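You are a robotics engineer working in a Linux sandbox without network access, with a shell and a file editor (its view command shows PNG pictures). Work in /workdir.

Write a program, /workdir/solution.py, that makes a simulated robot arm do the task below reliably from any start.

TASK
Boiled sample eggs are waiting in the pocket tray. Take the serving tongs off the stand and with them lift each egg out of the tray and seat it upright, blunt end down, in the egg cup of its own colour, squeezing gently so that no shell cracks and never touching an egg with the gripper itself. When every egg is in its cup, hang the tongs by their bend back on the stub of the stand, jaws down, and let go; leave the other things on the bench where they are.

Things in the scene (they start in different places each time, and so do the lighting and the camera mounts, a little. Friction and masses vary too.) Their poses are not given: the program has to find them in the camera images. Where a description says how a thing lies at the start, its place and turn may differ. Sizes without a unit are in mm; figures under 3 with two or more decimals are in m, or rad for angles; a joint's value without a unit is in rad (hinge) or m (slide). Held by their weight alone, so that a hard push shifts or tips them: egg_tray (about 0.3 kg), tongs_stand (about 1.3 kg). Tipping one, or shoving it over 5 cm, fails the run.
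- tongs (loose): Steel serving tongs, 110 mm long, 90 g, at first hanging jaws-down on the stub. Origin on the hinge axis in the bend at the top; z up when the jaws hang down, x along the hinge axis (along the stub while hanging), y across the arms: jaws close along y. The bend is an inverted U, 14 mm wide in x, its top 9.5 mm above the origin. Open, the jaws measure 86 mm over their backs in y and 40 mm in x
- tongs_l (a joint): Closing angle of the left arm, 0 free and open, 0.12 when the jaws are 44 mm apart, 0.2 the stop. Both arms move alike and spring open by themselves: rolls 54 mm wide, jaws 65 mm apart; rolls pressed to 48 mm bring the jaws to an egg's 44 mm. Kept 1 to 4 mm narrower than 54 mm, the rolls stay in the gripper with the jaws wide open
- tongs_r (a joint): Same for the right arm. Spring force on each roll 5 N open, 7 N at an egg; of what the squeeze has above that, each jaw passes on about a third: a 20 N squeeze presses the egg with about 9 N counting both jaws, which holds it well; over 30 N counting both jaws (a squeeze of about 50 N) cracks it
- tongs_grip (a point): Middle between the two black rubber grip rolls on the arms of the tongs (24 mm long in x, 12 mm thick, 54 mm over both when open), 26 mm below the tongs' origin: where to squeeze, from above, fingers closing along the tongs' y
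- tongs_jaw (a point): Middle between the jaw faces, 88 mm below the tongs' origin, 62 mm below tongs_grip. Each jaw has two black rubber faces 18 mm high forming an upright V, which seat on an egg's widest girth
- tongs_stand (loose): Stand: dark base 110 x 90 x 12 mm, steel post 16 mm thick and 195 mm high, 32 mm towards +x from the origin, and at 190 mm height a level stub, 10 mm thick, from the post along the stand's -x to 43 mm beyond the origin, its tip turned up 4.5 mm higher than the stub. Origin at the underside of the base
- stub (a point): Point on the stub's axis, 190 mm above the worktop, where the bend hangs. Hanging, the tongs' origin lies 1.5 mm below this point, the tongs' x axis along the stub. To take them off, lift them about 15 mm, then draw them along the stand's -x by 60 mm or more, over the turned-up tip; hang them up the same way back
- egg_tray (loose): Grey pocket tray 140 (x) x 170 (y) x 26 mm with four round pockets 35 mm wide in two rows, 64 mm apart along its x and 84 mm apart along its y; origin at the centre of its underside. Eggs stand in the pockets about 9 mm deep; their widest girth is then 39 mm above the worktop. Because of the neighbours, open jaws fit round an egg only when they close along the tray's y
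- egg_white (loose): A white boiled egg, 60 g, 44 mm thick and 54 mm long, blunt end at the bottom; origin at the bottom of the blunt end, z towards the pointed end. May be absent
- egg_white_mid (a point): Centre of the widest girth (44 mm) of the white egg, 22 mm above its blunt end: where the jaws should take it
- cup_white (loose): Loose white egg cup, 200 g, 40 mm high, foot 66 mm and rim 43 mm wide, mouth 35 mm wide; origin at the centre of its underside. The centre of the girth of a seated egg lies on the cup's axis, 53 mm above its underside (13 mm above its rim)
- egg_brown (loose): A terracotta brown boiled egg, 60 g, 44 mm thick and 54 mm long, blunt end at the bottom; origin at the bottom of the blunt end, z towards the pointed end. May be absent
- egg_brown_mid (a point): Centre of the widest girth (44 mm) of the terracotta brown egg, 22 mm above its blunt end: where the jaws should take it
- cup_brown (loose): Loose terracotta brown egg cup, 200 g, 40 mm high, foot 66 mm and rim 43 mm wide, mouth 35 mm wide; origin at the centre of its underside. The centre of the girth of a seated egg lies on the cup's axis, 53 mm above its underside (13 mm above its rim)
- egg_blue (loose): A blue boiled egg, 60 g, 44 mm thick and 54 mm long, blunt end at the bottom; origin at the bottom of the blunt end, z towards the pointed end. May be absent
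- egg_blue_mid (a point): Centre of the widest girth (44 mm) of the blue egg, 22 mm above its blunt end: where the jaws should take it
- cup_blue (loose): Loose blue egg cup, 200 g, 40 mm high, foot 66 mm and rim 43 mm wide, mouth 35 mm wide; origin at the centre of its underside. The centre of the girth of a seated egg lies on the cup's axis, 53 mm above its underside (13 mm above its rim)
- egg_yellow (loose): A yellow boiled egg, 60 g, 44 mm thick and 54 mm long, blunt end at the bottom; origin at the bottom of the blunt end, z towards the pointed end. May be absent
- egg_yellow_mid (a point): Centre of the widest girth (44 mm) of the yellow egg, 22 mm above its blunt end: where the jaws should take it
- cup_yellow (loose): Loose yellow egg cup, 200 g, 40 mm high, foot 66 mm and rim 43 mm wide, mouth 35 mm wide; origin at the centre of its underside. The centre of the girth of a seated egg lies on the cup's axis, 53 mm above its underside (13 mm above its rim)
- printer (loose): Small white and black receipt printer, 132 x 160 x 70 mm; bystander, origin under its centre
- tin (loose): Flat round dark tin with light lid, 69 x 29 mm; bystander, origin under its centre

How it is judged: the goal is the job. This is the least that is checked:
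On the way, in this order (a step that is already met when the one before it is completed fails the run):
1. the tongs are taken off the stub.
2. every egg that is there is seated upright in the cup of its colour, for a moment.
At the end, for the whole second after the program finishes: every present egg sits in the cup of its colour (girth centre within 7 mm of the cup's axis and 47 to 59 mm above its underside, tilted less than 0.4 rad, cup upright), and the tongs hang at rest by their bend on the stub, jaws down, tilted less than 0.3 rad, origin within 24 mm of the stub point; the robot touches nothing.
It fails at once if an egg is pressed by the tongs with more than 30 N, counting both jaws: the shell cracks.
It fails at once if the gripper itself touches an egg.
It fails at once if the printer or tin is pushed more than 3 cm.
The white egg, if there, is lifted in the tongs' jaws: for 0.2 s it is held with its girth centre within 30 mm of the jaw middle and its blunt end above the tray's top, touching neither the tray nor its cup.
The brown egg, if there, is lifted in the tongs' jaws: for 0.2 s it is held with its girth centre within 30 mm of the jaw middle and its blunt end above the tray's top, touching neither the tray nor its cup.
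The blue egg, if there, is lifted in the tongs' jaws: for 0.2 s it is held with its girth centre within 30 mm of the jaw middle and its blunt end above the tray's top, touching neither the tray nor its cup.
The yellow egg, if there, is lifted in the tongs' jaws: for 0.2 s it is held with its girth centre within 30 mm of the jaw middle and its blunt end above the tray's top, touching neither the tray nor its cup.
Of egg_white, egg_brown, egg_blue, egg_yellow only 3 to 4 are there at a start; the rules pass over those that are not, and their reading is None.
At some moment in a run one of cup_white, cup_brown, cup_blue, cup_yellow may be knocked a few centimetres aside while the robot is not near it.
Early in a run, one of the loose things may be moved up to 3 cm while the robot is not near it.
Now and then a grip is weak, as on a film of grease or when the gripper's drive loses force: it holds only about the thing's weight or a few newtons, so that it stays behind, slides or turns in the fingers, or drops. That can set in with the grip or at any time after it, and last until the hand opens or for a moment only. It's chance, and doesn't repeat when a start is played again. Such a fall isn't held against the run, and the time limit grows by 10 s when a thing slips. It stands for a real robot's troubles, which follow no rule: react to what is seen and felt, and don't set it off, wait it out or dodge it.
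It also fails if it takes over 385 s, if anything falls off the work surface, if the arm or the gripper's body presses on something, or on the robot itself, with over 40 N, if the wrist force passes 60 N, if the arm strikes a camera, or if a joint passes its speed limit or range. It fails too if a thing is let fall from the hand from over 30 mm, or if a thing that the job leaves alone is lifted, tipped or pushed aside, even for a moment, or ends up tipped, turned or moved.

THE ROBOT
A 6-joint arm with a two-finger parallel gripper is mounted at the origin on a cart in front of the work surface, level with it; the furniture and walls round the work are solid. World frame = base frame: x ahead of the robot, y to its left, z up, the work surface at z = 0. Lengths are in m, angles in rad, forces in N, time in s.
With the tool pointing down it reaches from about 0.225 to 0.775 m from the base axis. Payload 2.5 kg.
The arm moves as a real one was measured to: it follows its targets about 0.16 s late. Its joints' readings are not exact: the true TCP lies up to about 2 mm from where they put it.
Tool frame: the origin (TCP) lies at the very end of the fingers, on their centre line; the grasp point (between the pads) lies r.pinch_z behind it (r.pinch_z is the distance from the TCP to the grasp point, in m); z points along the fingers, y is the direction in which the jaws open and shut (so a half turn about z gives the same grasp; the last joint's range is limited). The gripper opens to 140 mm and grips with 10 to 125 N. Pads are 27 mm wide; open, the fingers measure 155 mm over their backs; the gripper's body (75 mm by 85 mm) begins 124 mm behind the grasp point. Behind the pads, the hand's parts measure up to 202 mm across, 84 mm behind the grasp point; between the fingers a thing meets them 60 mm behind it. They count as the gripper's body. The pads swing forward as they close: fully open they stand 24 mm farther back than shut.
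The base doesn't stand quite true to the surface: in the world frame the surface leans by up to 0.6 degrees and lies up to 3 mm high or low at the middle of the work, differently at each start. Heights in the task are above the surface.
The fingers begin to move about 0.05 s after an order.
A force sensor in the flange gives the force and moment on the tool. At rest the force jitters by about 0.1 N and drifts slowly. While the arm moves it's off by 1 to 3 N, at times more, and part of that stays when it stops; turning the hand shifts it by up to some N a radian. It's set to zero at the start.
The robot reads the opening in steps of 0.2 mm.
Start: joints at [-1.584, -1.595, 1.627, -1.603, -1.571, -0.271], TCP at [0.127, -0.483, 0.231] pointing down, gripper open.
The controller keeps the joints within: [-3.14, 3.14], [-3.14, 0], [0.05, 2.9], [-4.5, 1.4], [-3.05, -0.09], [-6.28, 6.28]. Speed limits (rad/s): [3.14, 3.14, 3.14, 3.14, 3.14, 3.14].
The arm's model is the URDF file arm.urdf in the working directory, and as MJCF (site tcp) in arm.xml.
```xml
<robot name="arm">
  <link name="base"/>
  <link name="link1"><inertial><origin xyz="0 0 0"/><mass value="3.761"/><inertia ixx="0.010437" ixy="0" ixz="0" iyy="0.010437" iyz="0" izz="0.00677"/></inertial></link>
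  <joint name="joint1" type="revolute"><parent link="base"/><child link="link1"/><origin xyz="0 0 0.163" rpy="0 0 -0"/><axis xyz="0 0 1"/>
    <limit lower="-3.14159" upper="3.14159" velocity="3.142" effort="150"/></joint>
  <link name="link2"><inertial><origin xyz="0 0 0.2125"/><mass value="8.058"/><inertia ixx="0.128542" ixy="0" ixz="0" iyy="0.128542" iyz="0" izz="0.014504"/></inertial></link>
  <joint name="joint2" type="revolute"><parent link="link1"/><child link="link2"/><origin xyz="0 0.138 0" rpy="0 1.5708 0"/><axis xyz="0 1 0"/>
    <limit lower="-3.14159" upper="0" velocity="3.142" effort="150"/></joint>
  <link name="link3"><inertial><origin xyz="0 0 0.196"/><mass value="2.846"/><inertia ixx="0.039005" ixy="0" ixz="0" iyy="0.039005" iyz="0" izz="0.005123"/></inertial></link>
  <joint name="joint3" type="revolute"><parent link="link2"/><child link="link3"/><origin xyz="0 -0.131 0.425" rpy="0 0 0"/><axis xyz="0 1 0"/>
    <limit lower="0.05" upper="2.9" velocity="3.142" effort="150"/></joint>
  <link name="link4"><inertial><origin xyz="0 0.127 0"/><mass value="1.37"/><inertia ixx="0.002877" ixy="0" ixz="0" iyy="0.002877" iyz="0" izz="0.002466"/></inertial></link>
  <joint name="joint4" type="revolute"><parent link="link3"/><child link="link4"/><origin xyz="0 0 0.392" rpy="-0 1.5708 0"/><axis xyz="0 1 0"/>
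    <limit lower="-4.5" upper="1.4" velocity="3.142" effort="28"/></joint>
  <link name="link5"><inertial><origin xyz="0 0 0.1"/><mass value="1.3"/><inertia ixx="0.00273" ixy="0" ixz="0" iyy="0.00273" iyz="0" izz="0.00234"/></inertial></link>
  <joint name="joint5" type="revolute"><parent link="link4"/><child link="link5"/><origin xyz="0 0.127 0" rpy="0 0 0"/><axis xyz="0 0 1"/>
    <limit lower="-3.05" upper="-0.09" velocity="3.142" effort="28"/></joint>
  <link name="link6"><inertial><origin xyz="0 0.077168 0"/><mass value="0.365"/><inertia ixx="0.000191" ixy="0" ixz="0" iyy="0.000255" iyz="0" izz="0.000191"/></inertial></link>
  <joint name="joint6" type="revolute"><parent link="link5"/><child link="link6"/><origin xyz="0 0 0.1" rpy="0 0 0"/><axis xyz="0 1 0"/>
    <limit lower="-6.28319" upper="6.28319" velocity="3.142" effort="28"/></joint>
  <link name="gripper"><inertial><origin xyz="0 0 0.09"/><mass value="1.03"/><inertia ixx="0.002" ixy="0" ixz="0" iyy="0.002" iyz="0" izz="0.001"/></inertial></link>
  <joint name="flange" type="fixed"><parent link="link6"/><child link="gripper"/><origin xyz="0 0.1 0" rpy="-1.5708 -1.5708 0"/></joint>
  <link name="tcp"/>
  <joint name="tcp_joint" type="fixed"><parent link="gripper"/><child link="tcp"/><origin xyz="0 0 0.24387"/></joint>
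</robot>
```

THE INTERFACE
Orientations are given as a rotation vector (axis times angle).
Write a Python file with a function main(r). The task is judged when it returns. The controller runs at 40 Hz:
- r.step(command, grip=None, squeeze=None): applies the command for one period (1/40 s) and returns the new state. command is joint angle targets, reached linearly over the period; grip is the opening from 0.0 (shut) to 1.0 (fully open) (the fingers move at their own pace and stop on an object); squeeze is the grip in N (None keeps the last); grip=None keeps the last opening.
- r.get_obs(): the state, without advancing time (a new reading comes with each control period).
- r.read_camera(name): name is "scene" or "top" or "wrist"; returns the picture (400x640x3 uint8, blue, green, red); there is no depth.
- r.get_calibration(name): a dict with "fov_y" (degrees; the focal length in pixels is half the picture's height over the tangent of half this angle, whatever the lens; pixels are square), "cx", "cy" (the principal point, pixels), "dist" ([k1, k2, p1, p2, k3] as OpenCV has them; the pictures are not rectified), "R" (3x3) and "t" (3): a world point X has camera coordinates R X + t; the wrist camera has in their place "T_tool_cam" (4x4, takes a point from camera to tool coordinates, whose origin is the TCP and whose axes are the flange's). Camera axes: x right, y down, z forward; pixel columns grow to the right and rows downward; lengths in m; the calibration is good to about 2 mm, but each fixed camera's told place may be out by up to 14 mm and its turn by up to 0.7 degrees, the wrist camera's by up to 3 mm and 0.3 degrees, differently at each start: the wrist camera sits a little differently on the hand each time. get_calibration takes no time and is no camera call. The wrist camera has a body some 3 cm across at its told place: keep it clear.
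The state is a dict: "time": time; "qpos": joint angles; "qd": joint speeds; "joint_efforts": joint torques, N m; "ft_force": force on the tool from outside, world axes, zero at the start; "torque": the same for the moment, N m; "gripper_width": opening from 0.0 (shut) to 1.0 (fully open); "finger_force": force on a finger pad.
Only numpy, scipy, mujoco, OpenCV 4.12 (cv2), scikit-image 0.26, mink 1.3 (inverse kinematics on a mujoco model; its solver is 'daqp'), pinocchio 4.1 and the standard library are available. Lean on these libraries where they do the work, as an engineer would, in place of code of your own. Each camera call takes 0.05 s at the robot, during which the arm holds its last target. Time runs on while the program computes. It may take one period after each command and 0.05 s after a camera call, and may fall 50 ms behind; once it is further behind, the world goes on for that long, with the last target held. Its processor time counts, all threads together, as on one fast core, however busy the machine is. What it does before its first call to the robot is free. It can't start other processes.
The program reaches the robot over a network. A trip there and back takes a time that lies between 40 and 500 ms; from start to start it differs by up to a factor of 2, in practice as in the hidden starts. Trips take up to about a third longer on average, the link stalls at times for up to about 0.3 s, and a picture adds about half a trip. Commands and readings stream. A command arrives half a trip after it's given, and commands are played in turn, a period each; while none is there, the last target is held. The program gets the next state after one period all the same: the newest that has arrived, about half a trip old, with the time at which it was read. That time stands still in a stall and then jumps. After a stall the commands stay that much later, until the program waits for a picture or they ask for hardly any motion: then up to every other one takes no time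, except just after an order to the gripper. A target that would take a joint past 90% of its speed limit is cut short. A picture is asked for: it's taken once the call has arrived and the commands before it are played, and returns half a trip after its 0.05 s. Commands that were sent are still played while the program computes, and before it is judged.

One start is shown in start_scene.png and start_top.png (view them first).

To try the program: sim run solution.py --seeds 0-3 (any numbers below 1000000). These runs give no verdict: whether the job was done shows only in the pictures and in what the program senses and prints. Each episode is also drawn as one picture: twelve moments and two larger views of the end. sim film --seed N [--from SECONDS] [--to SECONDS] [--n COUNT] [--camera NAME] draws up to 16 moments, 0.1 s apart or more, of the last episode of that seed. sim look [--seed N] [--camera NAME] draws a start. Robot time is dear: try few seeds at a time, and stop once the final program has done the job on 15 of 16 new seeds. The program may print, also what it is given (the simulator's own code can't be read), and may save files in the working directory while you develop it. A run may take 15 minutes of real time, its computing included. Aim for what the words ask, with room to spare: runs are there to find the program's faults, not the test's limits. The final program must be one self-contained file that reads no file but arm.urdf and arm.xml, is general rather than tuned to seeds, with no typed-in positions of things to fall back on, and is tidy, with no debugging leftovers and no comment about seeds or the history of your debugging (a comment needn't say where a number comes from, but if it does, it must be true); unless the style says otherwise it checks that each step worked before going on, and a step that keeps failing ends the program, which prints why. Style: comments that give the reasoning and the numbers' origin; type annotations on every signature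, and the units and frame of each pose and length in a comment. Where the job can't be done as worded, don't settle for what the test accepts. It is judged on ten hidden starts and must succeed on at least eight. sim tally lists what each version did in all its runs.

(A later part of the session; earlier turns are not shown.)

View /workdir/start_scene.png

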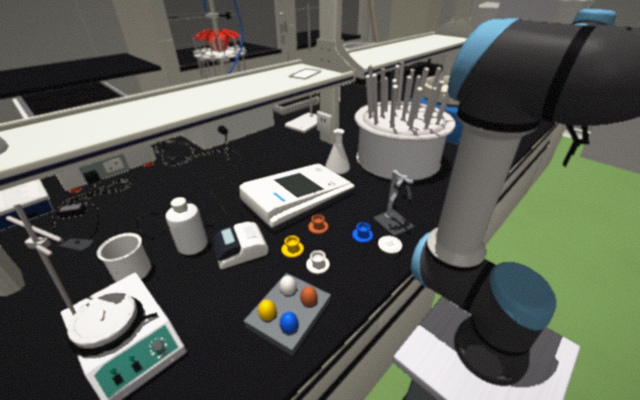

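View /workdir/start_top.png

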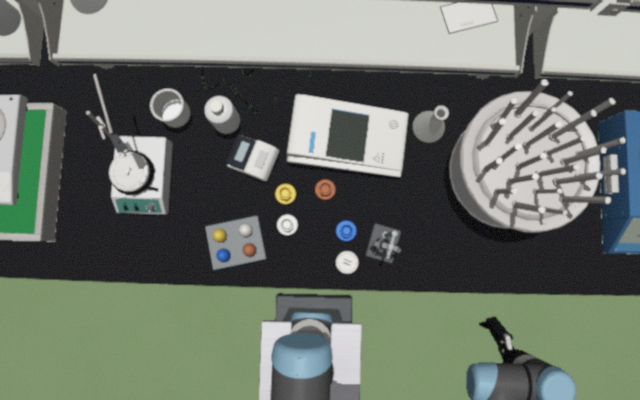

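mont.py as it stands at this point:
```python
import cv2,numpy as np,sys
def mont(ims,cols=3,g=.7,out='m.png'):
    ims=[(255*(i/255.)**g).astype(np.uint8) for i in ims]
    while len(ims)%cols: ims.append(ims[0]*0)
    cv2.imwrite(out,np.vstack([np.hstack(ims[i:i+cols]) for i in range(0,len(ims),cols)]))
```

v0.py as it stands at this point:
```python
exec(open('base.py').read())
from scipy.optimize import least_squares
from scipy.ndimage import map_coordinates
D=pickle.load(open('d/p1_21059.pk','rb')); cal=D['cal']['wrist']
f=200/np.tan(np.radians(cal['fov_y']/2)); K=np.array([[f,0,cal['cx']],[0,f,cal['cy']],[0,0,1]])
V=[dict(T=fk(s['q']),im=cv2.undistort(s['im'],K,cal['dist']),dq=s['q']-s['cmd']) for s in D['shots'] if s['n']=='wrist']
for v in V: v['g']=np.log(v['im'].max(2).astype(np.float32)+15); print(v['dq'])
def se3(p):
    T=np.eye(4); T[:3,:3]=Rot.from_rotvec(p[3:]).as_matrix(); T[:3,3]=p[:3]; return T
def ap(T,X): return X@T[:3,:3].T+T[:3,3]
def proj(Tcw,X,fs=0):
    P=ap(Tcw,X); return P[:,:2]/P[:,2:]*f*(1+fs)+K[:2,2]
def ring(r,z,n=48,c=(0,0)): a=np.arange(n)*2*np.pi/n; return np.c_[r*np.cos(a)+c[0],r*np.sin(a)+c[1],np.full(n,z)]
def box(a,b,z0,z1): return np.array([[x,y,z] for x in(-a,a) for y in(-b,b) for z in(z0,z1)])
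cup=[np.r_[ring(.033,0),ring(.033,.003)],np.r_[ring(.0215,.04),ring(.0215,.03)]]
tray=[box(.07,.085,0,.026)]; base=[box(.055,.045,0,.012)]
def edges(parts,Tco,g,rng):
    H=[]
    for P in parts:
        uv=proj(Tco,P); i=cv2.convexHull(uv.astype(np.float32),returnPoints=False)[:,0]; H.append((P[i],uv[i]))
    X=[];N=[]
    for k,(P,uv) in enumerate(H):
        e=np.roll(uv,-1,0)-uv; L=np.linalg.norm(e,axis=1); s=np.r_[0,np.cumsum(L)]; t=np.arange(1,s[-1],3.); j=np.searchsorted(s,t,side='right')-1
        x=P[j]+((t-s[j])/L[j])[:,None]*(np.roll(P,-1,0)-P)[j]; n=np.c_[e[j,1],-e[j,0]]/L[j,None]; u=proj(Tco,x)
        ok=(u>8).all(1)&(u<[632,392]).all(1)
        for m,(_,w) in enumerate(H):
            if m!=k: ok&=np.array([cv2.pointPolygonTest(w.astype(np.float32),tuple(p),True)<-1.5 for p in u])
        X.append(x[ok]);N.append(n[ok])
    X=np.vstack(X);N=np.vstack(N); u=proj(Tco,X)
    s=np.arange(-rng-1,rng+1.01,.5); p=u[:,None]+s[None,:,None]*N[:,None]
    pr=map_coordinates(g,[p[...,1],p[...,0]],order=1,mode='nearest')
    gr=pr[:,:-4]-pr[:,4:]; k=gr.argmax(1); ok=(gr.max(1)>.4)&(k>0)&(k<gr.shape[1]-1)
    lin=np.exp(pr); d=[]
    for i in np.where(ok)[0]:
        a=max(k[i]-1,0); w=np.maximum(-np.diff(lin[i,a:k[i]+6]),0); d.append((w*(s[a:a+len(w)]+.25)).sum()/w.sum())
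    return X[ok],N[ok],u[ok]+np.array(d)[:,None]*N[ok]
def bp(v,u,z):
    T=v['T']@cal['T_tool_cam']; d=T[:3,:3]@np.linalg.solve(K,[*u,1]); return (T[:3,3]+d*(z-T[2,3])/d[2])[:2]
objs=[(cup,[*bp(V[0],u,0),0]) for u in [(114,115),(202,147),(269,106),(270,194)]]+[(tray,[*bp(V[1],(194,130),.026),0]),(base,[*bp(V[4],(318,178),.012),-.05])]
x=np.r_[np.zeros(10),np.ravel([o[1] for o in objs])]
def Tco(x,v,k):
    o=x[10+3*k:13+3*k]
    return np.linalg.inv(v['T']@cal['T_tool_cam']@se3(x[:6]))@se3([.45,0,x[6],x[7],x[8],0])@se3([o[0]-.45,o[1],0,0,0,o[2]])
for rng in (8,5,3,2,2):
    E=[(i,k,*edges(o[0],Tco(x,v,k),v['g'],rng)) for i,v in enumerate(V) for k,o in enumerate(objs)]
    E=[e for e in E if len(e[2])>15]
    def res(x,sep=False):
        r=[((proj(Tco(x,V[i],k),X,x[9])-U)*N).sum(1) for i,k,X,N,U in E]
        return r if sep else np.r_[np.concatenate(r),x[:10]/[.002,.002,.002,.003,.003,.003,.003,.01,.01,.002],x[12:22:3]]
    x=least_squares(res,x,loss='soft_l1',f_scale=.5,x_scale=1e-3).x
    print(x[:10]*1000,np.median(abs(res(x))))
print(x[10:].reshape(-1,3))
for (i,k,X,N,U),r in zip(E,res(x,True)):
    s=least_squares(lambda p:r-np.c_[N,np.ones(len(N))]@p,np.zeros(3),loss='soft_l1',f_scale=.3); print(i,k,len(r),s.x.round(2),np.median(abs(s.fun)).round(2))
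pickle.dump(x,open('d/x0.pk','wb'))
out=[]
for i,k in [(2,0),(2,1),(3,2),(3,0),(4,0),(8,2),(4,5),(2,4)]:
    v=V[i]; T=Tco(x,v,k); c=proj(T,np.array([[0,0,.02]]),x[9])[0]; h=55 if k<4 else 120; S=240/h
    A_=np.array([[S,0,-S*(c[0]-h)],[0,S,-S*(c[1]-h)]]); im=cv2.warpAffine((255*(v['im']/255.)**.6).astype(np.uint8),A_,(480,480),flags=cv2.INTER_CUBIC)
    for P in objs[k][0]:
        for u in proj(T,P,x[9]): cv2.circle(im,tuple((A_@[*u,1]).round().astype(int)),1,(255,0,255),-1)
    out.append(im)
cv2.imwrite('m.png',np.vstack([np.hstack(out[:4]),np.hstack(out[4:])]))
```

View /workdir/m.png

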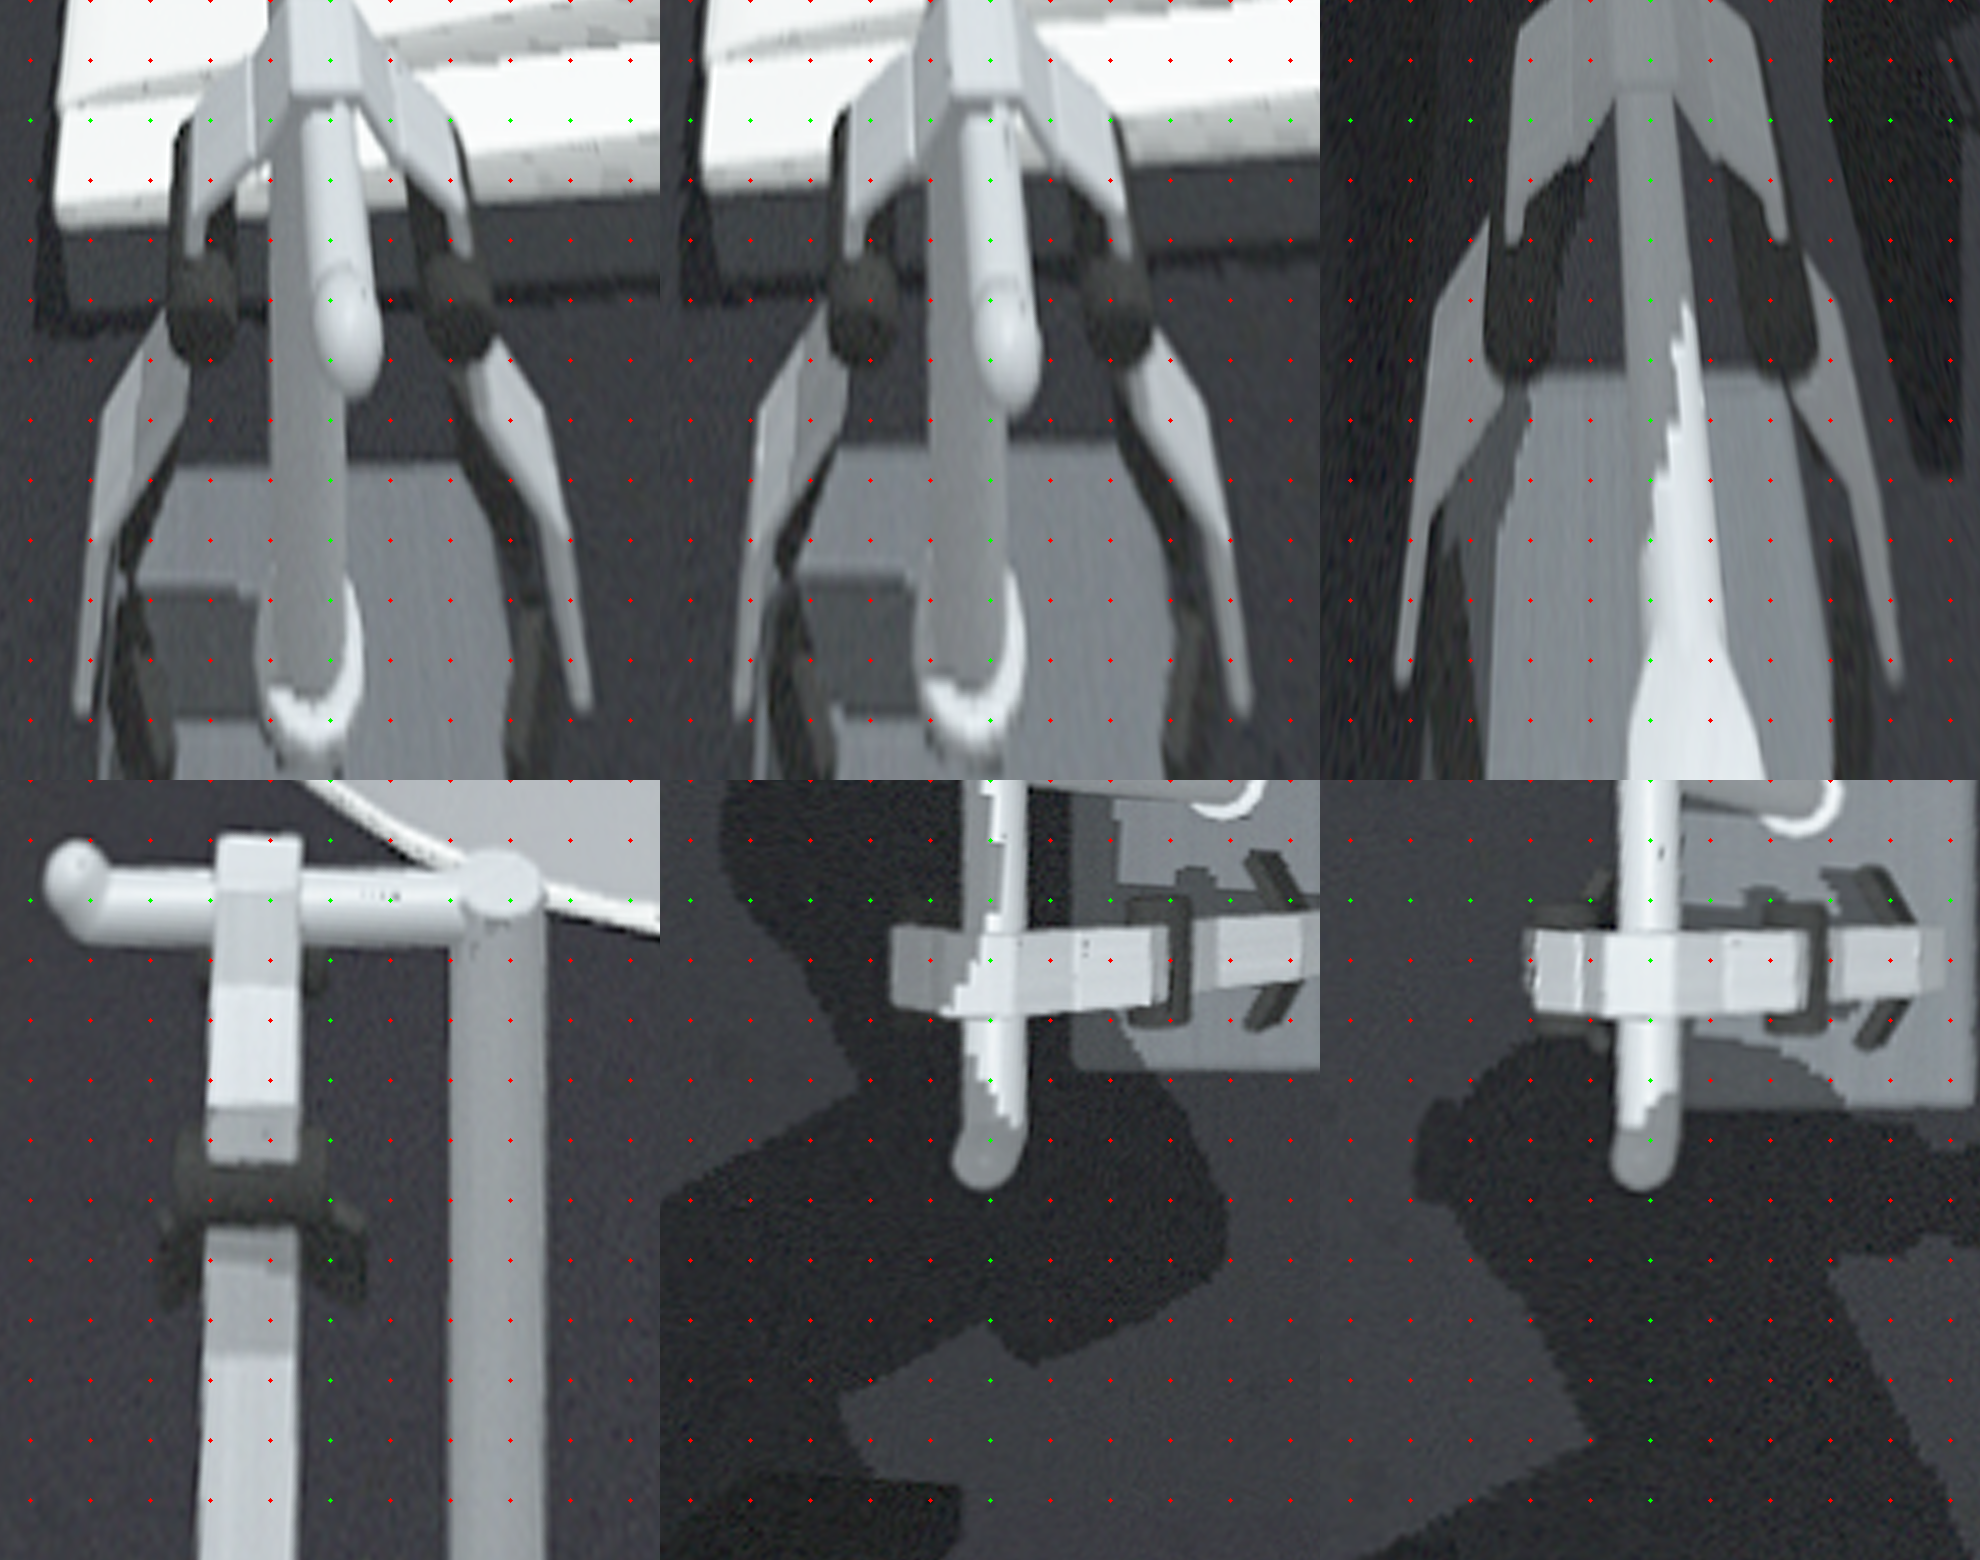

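```bash
cd /workdir; mkdir -p src; cat > src/a_head.py <<'E'
"""Move boiled eggs from the pocket tray into their cups with the serving tongs.

Method: the top camera says roughly where things are. The wrist camera then
measures each thing, just before it is used, by fitting the outline of a small
3D model to the edges in the picture. The same fit follows the tongs in the hand.

Units: m, rad, N and s, unless a comment says mm or px. A pose is a 4x4 matrix.
Frames, all with z up in normal use:
  world  the robot's base frame.
  hand   the tool frame turned half round its x: origin at the TCP, the fingers
         close along y, the wrist camera is on the +x side.
  grip   the tongs' axes, with the origin between the grip rolls.
  stand, tray, cup: as in the task. egg: origin at the centre of its girth.
"""
from __future__ import annotations

import itertools
from dataclasses import dataclass, field
from typing import Any, Callable, Sequence

import cv2
import mink
import mujoco
import numpy as np
from scipy.ndimage import map_coordinates
from scipy.optimize import least_squares
from scipy.spatial.transform import Rotation
from skimage.feature import peak_local_max

Array = np.ndarray
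MM = 1e-3
COLOURS = ("white", "brown", "blue", "yellow")

# Sizes from the task. Heights are above the worktop.
STUB_HEIGHT = 0.190
POST_X = 0.032  # stand frame
ROLLS_OPEN = 0.054  # over both grip rolls
JAW_DROP = 0.062  # jaw middle below the grip frame's origin
GIRTH_IN_TRAY = 0.039
GIRTH_IN_CUP = 0.053
POCKETS = [(x, y) for x in (-0.032, 0.032) for y in (-0.042, 0.042)]  # tray frame
FULL_OPENING = 0.140
# Measured in wrist pictures: where the bend hangs at the start, stand frame.
HANG_X = -0.008


class Failure(Exception):
    """A step did not work; the text says why."""


# ---------------------------------------------------------------- geometry

def pose(x: float = 0, y: float = 0, z: float = 0,
         roll: float = 0, pitch: float = 0, yaw: float = 0) -> Array:
    """Pose from a position (m) and turns (rad) about the fixed x, y and z axes."""
    T = np.eye(4)
    T[:3, :3] = Rotation.from_euler("xyz", (roll, pitch, yaw)).as_matrix()
    T[:3, 3] = x, y, z
    return T


def nudge(twist: Array) -> Array:
    """Pose from six numbers: a shift (m) and a rotation vector (rad)."""
    T = np.eye(4)
    T[:3, :3] = cv2.Rodrigues(np.array(twist[3:], float))[0]
    T[:3, 3] = twist[:3]
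    return T


def apply(T: Array, points: Any) -> Array:
    """Points (m) given in frame T, in T's parent frame."""
    return np.asarray(points, float) @ T[:3, :3].T + T[:3, 3]


def yaw_of(T: Array) -> float:
    """Heading (rad) of a pose, read from its y axis so that pitch does not matter."""
    return float(np.arctan2(-T[0, 1], T[1, 1]))


def tilt_of(T: Array) -> float:
    """Angle (rad) between a pose's z axis and its parent's."""
    return float(np.arccos(np.clip(T[2, 2], -1, 1)))


def raised(T: Array, dz: float) -> Array:
    """The world pose T moved up by dz (m)."""
    return pose(z=dz) @ T


def grid(*axes: Any) -> Array:
    """Every combination of the given coordinates, one per row."""
    return np.array(list(itertools.product(*axes)), float)


def span(half: float, step: float) -> Array:
    """Values from -half to +half, zero among them."""
    n = round(half / step)
    return np.arange(-n, n + 1) * step


# ------------------------------------------------------------------ models
# Shapes are written in mm in the thing's own frame and stored in m. Main sizes
# are the task's; roundings and the tongs' profile were measured in wrist pictures.

@dataclass
class Model:
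    """A thing as convex point clouds. The outline of the `light` parts is
    matched to the picture; `dark` parts only hide some of it."""
    light: list[Array]
    dark: list[Array] = field(default_factory=list)

    def moved(self, T: Array) -> Model:
        """The same model with its frame put at pose T."""
        return Model([apply(T, p) for p in self.light], [apply(T, p) for p in self.dark])


def lathe(profile: Sequence[tuple[float, float]], sides: int = 40) -> Array:
    """Solid of revolution about z from (radius, height) pairs in mm."""
    a = np.linspace(0, 2 * np.pi, sides, endpoint=False)
    return MM * np.vstack([np.c_[r * np.cos(a), r * np.sin(a), np.full(sides, z)]
                           for r, z in profile])


def box(xs: tuple[float, float], ys: tuple[float, float], zs: tuple[float, float]) -> Array:
    """Box from its extents in mm."""
    return MM * grid(xs, ys, zs)


def strip(a: Sequence[float], b: Sequence[float]) -> Array:
    """A piece of the tongs' steel, 14 mm wide in x and 3 mm thick, from a to b (y, z in mm)."""
    along = np.subtract(b, a) / np.linalg.norm(np.subtract(b, a))
    across = 1.5 * np.array([-along[1], along[0]])
    return MM * np.array([[x, *(np.array(end) + side * across)]
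                          for x in (-7, 7) for end in (a, b) for side in (-1, 1)])


def rod(x0: float, x1: float, y: float, z: float, radius: float) -> Array:
    """Cylinder along x, in mm."""
    return lathe([(radius, x0), (radius, x1)], 16)[:, [2, 0, 1]] + MM * np.array([0, y, z])


def ball(x: float, z: float, radius: float) -> Array:
    """Sphere on the plane y = 0, in mm."""
    a = np.linspace(-1.4, 1.4, 7)
    return lathe(list(zip(radius * np.cos(a), radius * np.sin(a))), 16) + MM * np.array([x, 0, z])


ARM_PROFILE = [(5.5, 7.5), (12.5, -4.0), (22.0, -12.0), (22.0, -26.0),
               (25.0, -44.0), (37.5, -65.0), (42.0, -96.0)]  # (y, z) in mm from the hinge


def closing_angle(width: float) -> float:
    """Angle (rad) of each arm with the rolls `width` (m) wide: 6 mm less gives 0.12."""
    return float(np.clip((ROLLS_OPEN - width) * 0.12 / 0.006, 0, 0.2))


def hinge_height(width: float) -> float:
    """Height (m) of the hinge in the grip frame. The rolls' centres are 26 mm
    below it and 21 mm to the side, and swing down as the arms close."""
    angle = closing_angle(width)
    return float(0.026 * np.cos(angle) + 0.021 * np.sin(angle))


def tongs_model(width: float) -> Model:
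    """The tongs in the grip frame with the rolls `width` (m) wide."""
    steel = [strip(a, b) for a, b in zip(ARM_PROFILE, ARM_PROFILE[1:])]
    rubber = [rod(-12, 12, 21, -26, 6), box((-20, 20), (24, 39), (-97, -79))]
    arm = Model(steel, rubber).moved(pose(roll=-closing_angle(width)))
    other = arm.moved(pose(yaw=np.pi))
    bend = strip((-6, 8), (6, 8))
    return Model([bend, *arm.light, *other.light],
                 arm.dark + other.dark).moved(pose(z=hinge_height(width)))


CUP = Model([lathe([(32.3, 0), (32.7, 5)]), lathe([(17, 26), (21.05, 39)])])
TRAY = Model([box((-70, 70), (-85, 85), (0, 26))])
# The blunt end is half a ball, the pointed end half an ellipsoid.
EGG = Model([lathe([(22 * np.cos(a), (32 if a > 0 else 22) * np.sin(a))
                    for a in np.linspace(-1.5, 1.5, 17)], 28)])
STAND_BASE = box((-50.4, 58.4), (-44.4, 44.4), (1, 10))
STAND_STEEL = [lathe([(8, 12), (8, 195)], 16) + [POST_X, 0, 0],
               rod(-34, 32, 0, 190, 5),
               np.vstack([ball(-34, 190, 5), ball(-38.5, 194.5, 5)])]
STAND = Model([STAND_BASE, *STAND_STEEL])
STAND_TOP = Model(STAND_STEEL)
# Grip frame of the tongs as they hang, in the stand's frame: hinge 1.5 mm below the stub's axis.
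HANGING = pose(HANG_X, 0, STUB_HEIGHT - 0.0015 - hinge_height(ROLLS_OPEN))

E
cat > src/b_vision.py <<'E'

# ------------------------------------------------------------------ vision

class View:
    """A picture with the lens distortion removed."""

    def __init__(self, picture: Array, calibration: dict[str, Any], mount: Array) -> None:
        """`mount` is the world pose of the hand (wrist camera) or of the camera itself."""
        focal = picture.shape[0] / 2 / np.tan(np.radians(calibration["fov_y"]) / 2)  # px
        self.K = np.array([[focal, 0, calibration["cx"]], [0, focal, calibration["cy"]], [0, 0, 1]])
        self.bgr = cv2.undistort(picture, self.K, np.asarray(calibration["dist"], float))
        # In log brightness an edge is as high in shadow as in light, at any
        # exposure. The offset keeps the noise of the black bench small.
        self.level = np.log(self.bgr.max(axis=2).astype(np.float32) + 15)
        self.mount = mount

    def pixels(self, points: Array) -> Array:
        """Pixel positions of points (m) in the camera's frame."""
        return points[..., :2] / np.maximum(points[..., 2:], 0.01) * self.K[0, 0] + self.K[:2, 2]

    def sample(self, pixels: Array) -> Array:
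        """Log brightness at the given pixel positions."""
        return map_coordinates(self.level, [pixels[..., 1], pixels[..., 0]], order=1, mode="nearest")


@dataclass
class Sighting:
    """A model in one picture. `place` maps the unknowns of a fit to the model's
    pose in the camera's frame; rows below `last_row` (px) may be hidden by the hand."""
    view: View
    model: Model
    place: Callable[[Array], Array]
    last_row: float = 395


def outline(view: View, model: Model, T: Array, last_row: float, gap: float) -> tuple[Array, Array]:
    """Points (m, model's frame) every `gap` px along the visible outline of a
    model at pose T in the camera's frame, and their outward normals in the picture."""
    hulls = []
    for part in model.light + model.dark:
        px = view.pixels(apply(T, part))
        order = cv2.convexHull(px.astype(np.float32), returnPoints=False)[:, 0]
        sides = np.roll(px[order], -1, axis=0) - px[order]
        lengths = np.linalg.norm(sides, axis=1) + 1e-9
        hulls.append((part[order], px[order], sides[:, ::-1] * (1, -1) / lengths[:, None], lengths))
    points, normals, owners = [], [], []
    for index, (corners, _, normal, lengths) in enumerate(hulls[:len(model.light)]):
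        ends = np.r_[0, np.cumsum(lengths)]
        stations = np.arange(gap / 2, min(ends[-1], 2000), gap)
        side = np.searchsorted(ends, stations, side="right") - 1
        share = ((stations - ends[side]) / lengths[side])[:, None]
        points.append(corners[side] + share * (np.roll(corners, -1, axis=0) - corners)[side])
        normals.append(normal[side])
        owners.append(np.full(len(side), index))
    points, normals, owners = np.vstack(points), np.vstack(normals), np.concatenate(owners)
    px = view.pixels(apply(T, points))
    keep = (px > 5).all(axis=1) & (px < (view.level.shape[1] - 5, last_row)).all(axis=1)
    beyond = px + 1.5 * normals
    for index, (_, corners, normal, _) in enumerate(hulls):
        # Steel ends with a clean edge at black rubber, but not at more steel.
        probe = beyond if index < len(model.light) else px
        outside = (probe @ normal.T - (corners * normal).sum(axis=1)).max(axis=1) > 0
        keep &= outside | (owners == index)
    return points[keep], normals[keep]


def find_edges(view: View, px: Array, normals: Array, reach: float) -> tuple[Array, Array]:
    """Look along each normal, up to `reach` px either way, for a step from light
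    to dark. Returns the distances (px) and which of the points have such a step."""
    along = span(reach + 1.5, 0.5)
    profile = view.sample(px[:, None] + along[:, None] * normals[:, None])
    steps = profile[:, 1:-5] - profile[:, 5:-1]
    best = (steps * (1 - 0.4 * (along[3:-3] / reach) ** 2)).argmax(axis=1)
    # The edge's place is the centroid of the fall in plain brightness, which the log would bias.
    window = best[:, None] + np.arange(7)
    fall = np.maximum(-np.diff(np.exp(np.take_along_axis(profile, window, axis=1))), 0) + 1e-6
    distance = (fall * (along[window[:, :-1]] + 0.25)).sum(axis=1) / fall.sum(axis=1)
    return distance, steps[np.arange(len(px)), best] > 0.25


def support(sighting: Sighting, x: Array) -> float:
    """Share of the visible outline that lies within 1 px of an edge; 0 if hardly any is in view."""
    view, T = sighting.view, sighting.place(x)
    points, normals = outline(view, sighting.model, T, sighting.last_row, 3)
    if len(points) < 20:
        return 0.0
    distance, found = find_edges(view, view.pixels(apply(T, points)), normals, 2)
    return float(np.mean(found & (np.abs(distance) < 1)))


def fit(sightings: Sequence[Sighting], spread: Sequence[float],
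        reaches: Sequence[float] = (5, 3, 2)) -> tuple[Array, list[float]]:
    """Find the unknowns (expected to be 0 +- `spread`) that put the outlines on
    the pictures' edges. Returns them and each sighting's support."""
    spread = np.asarray(spread, float)
    x = np.zeros(len(spread))
    for reach in reaches:
        matches = []
        for s in sightings:
            T = s.place(x)
            points, normals = outline(s.view, s.model, T, s.last_row, 3)
            px = s.view.pixels(apply(T, points))
            distance, found = find_edges(s.view, px, normals, reach)
            matches.append((s, points[found], normals[found], (px + distance[:, None] * normals)[found]))

        def misfit(trial: Array) -> Array:
            """Distances (px) from outline to edge, then the pull towards the expected values."""
            gaps = [((s.view.pixels(apply(s.place(trial), points)) - edges) * normals).sum(axis=1)
                    for s, points, normals, edges in matches]
            # Edges of shadows and neighbours are outliers: arctan caps their weight.
            return np.r_[0.4 * reach * np.arctan(np.concatenate(gaps) / (0.4 * reach)), trial / spread]

        x = least_squares(misfit, x, x_scale=spread, max_nfev=6, ftol=1e-3).x
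    return x, [support(s, x) for s in sightings]


def scan(view: View, model: Model, camera: Array, turns: Sequence[Array], shifts: Array,
         last_row: float, depth: float = 2.5) -> list[Array]:
    """Coarse search: try each pose of `turns` moved by each of `shifts` (m), all in
    the frame that `camera` is given in, for light inside and dark outside the outline
    (`depth` px either way). Returns the best few poses that lie apart, best first."""
    to_camera = np.linalg.inv(camera)
    scores = np.zeros((len(turns), len(shifts)))
    for i, T in enumerate(turns):
        points, normals = outline(view, model, to_camera @ T, last_row, 7)
        if len(points) > 8:
            px = view.pixels(apply(to_camera @ T, points) + (shifts @ to_camera[:3, :3].T)[:, None])
            contrast = view.sample(px - depth * normals) - view.sample(px + depth * normals)
            scores[i] = np.clip(contrast, -0.3, 0.7).mean(axis=1)
    best = []
    for _ in range(3):
        i, j = np.unravel_index(scores.argmax(), scores.shape)
        if np.isfinite(scores[i, j]):
            best.append(pose(*shifts[j]) @ turns[i])
        scores[:, np.linalg.norm(shifts - shifts[j], axis=1) < 0.02] = -np.inf
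    return best


def colour_masks(bgr: Array) -> dict[str, Array]:
    """Which pixels have each egg colour; 'white' takes in light grey as well."""
    hue, saturation, value = np.moveaxis(cv2.cvtColor(bgr, cv2.COLOR_BGR2HSV_FULL).astype(int), -1, 0)
    degrees, vivid = hue * 360 / 256, (saturation > 75) & (value > 45)
    return {"white": (saturation < 50) & (value > 70),
            "brown": vivid & ((degrees < 37) | (degrees > 350)),
            "yellow": vivid & (degrees >= 37) & (degrees < 72),
            "blue": vivid & (degrees > 185) & (degrees < 250)}


def patch(view: View, point: Array, radius: float) -> Array:
    """The pixels (n x 1 x 3) that show a ball of `radius` (m) at `point` (m, camera's frame)."""
    mask = np.zeros(view.level.shape, np.uint8)
    centre = np.clip(view.pixels(point), -1000, 2000).round().astype(int)
    cv2.circle(mask, tuple(centre.tolist()), round(radius * view.K[0, 0] / max(point[2], 0.05)), 1, -1)
    return view.bgr[mask > 0][:, None] if mask.any() else np.zeros((1, 1, 3), np.uint8)


def colour_share(view: View, point: Array, radius: float, colour: str) -> float:
    """Share of such a patch that has the given colour."""
    return float(colour_masks(patch(view, point, radius))[colour].mean())


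def rough_places(view: View) -> dict[str, list[Array]]:
    """Likely world poses, best first, of the tray, the stand and each cup in the top picture."""
    cell = 0.003  # m, about one pixel of the top camera
    xs, ys = np.arange(0.15, 0.85, cell), np.arange(-0.85, 0.85, cell)
    x, y = np.meshgrid(xs, ys, indexing="ij")
    px = view.pixels(apply(np.linalg.inv(view.mount), np.dstack([x, y, np.full_like(x, 0.02)])))
    plan = cv2.remap(view.bgr, px.astype(np.float32), None, cv2.INTER_LINEAR)
    in_reach = (np.hypot(x, y) > 0.225) & (np.hypot(x, y) < 0.775)
    value, masks = plan.max(axis=2).astype(np.float32), colour_masks(plan)
    bench = np.percentile(value[in_reach], 20)
    clear = (value < 1.7 * bench).astype(np.float32)
    tinted = value - plan.min(axis=2) > 0.2 * value + 6
    grey = (clear == 0) & ~tinted
    u, v = np.meshgrid(span(0.135, cell), span(0.135, cell), indexing="ij")

    def peaks(mask: Array, shapes: dict[float, Array]) -> list[Array]:
        """Where `mask` fills a shape (signed distance, m, for each yaw) ringed by bare bench."""
        scores = []
        for distance in shapes.values():
            inside, ring = distance < -0.002, (distance > 0.004) & (distance < 0.014)
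            scores.append(cv2.filter2D(mask.astype(np.float32), -1, inside / inside.sum())
                          * cv2.filter2D(clear, -1, ring / ring.sum()) * in_reach)
        found = peak_local_max(np.max(scores, axis=0), min_distance=12, threshold_abs=0.3, num_peaks=3)
        return [pose(xs[i], ys[j], yaw=list(shapes)[np.argmax([s[i, j] for s in scores])])
                for i, j in found]

    def oblong(half_x: float, half_y: float) -> dict[float, Array]:
        """Signed distance (m) to a rectangle, for yaws 0.13 rad apart."""
        return {a: np.maximum(np.abs(u * np.cos(a) + v * np.sin(a)) - half_x,
                              np.abs(v * np.cos(a) - u * np.sin(a)) - half_y)
                for a in np.linspace(-np.pi / 2, np.pi / 2, 24, endpoint=False)}

    places = {colour: peaks(masks[colour], {0.0: np.hypot(u, v) - 0.033}) for colour in COLOURS}
    eggs = cv2.blur((masks["brown"] | masks["blue"] | masks["yellow"]).astype(np.float32), (45, 45))
    places["tray"] = peaks((clear == 0) & (eggs > 0.01), oblong(0.070, 0.085))
    places["stand"] = peaks(grey & (cv2.medianBlur(plan.max(axis=2), 11) < 170), oblong(0.055, 0.045))
    return places

E
for s in $(seq 8 39); do sim look --seed $s --camera top >/dev/null; done; ls pics | wc -l
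cat > t_top.py <<'E'
exec(open('src/a_head.py').read()+open('src/b_vision.py').read())
import pickle,time
from mont import mont
c=pickle.load(open('d/p1_21059.pk','rb'))['cal']['top']; T=np.eye(4);T[:3,:3]=c['R'];T[:3,3]=c['t']
out=[]
for i in [*range(1,9),*range(10,42)]:
    v=View(cv2.imread(f'pics/look_{i}.png'),c,np.linalg.inv(T)); t=time.process_time(); P=rough_places(v); t=time.process_time()-t
    im=v.bgr.copy()
    for k,L in P.items():
        for n,p in enumerate(L):
            u=v.pixels(apply(T,p[:3,3]+[0,0,.02])).astype(int); cv2.putText(im,k[:2]+str(n),(u[0]-10,u[1]+3),0,.35,(255,0,255) if n==0 else (0,160,0),1)
            if k in('tray','stand') and n==0:
                h=(.07,.085) if k=='tray' else (.055,.045)
                cv2.polylines(im,[v.pixels(apply(T@p,[[h[0]*a,h[1]*b,.02] for a,b in((1,1),(1,-1),(-1,-1),(-1,1))])).round().astype(int)],True,(0,0,255))
    out.append(im[110:300,150:480])
print(t); mont(out,6,1)
E
python t_top.py
```

View /workdir/m.png

```text
44
0.5658693270000015
```

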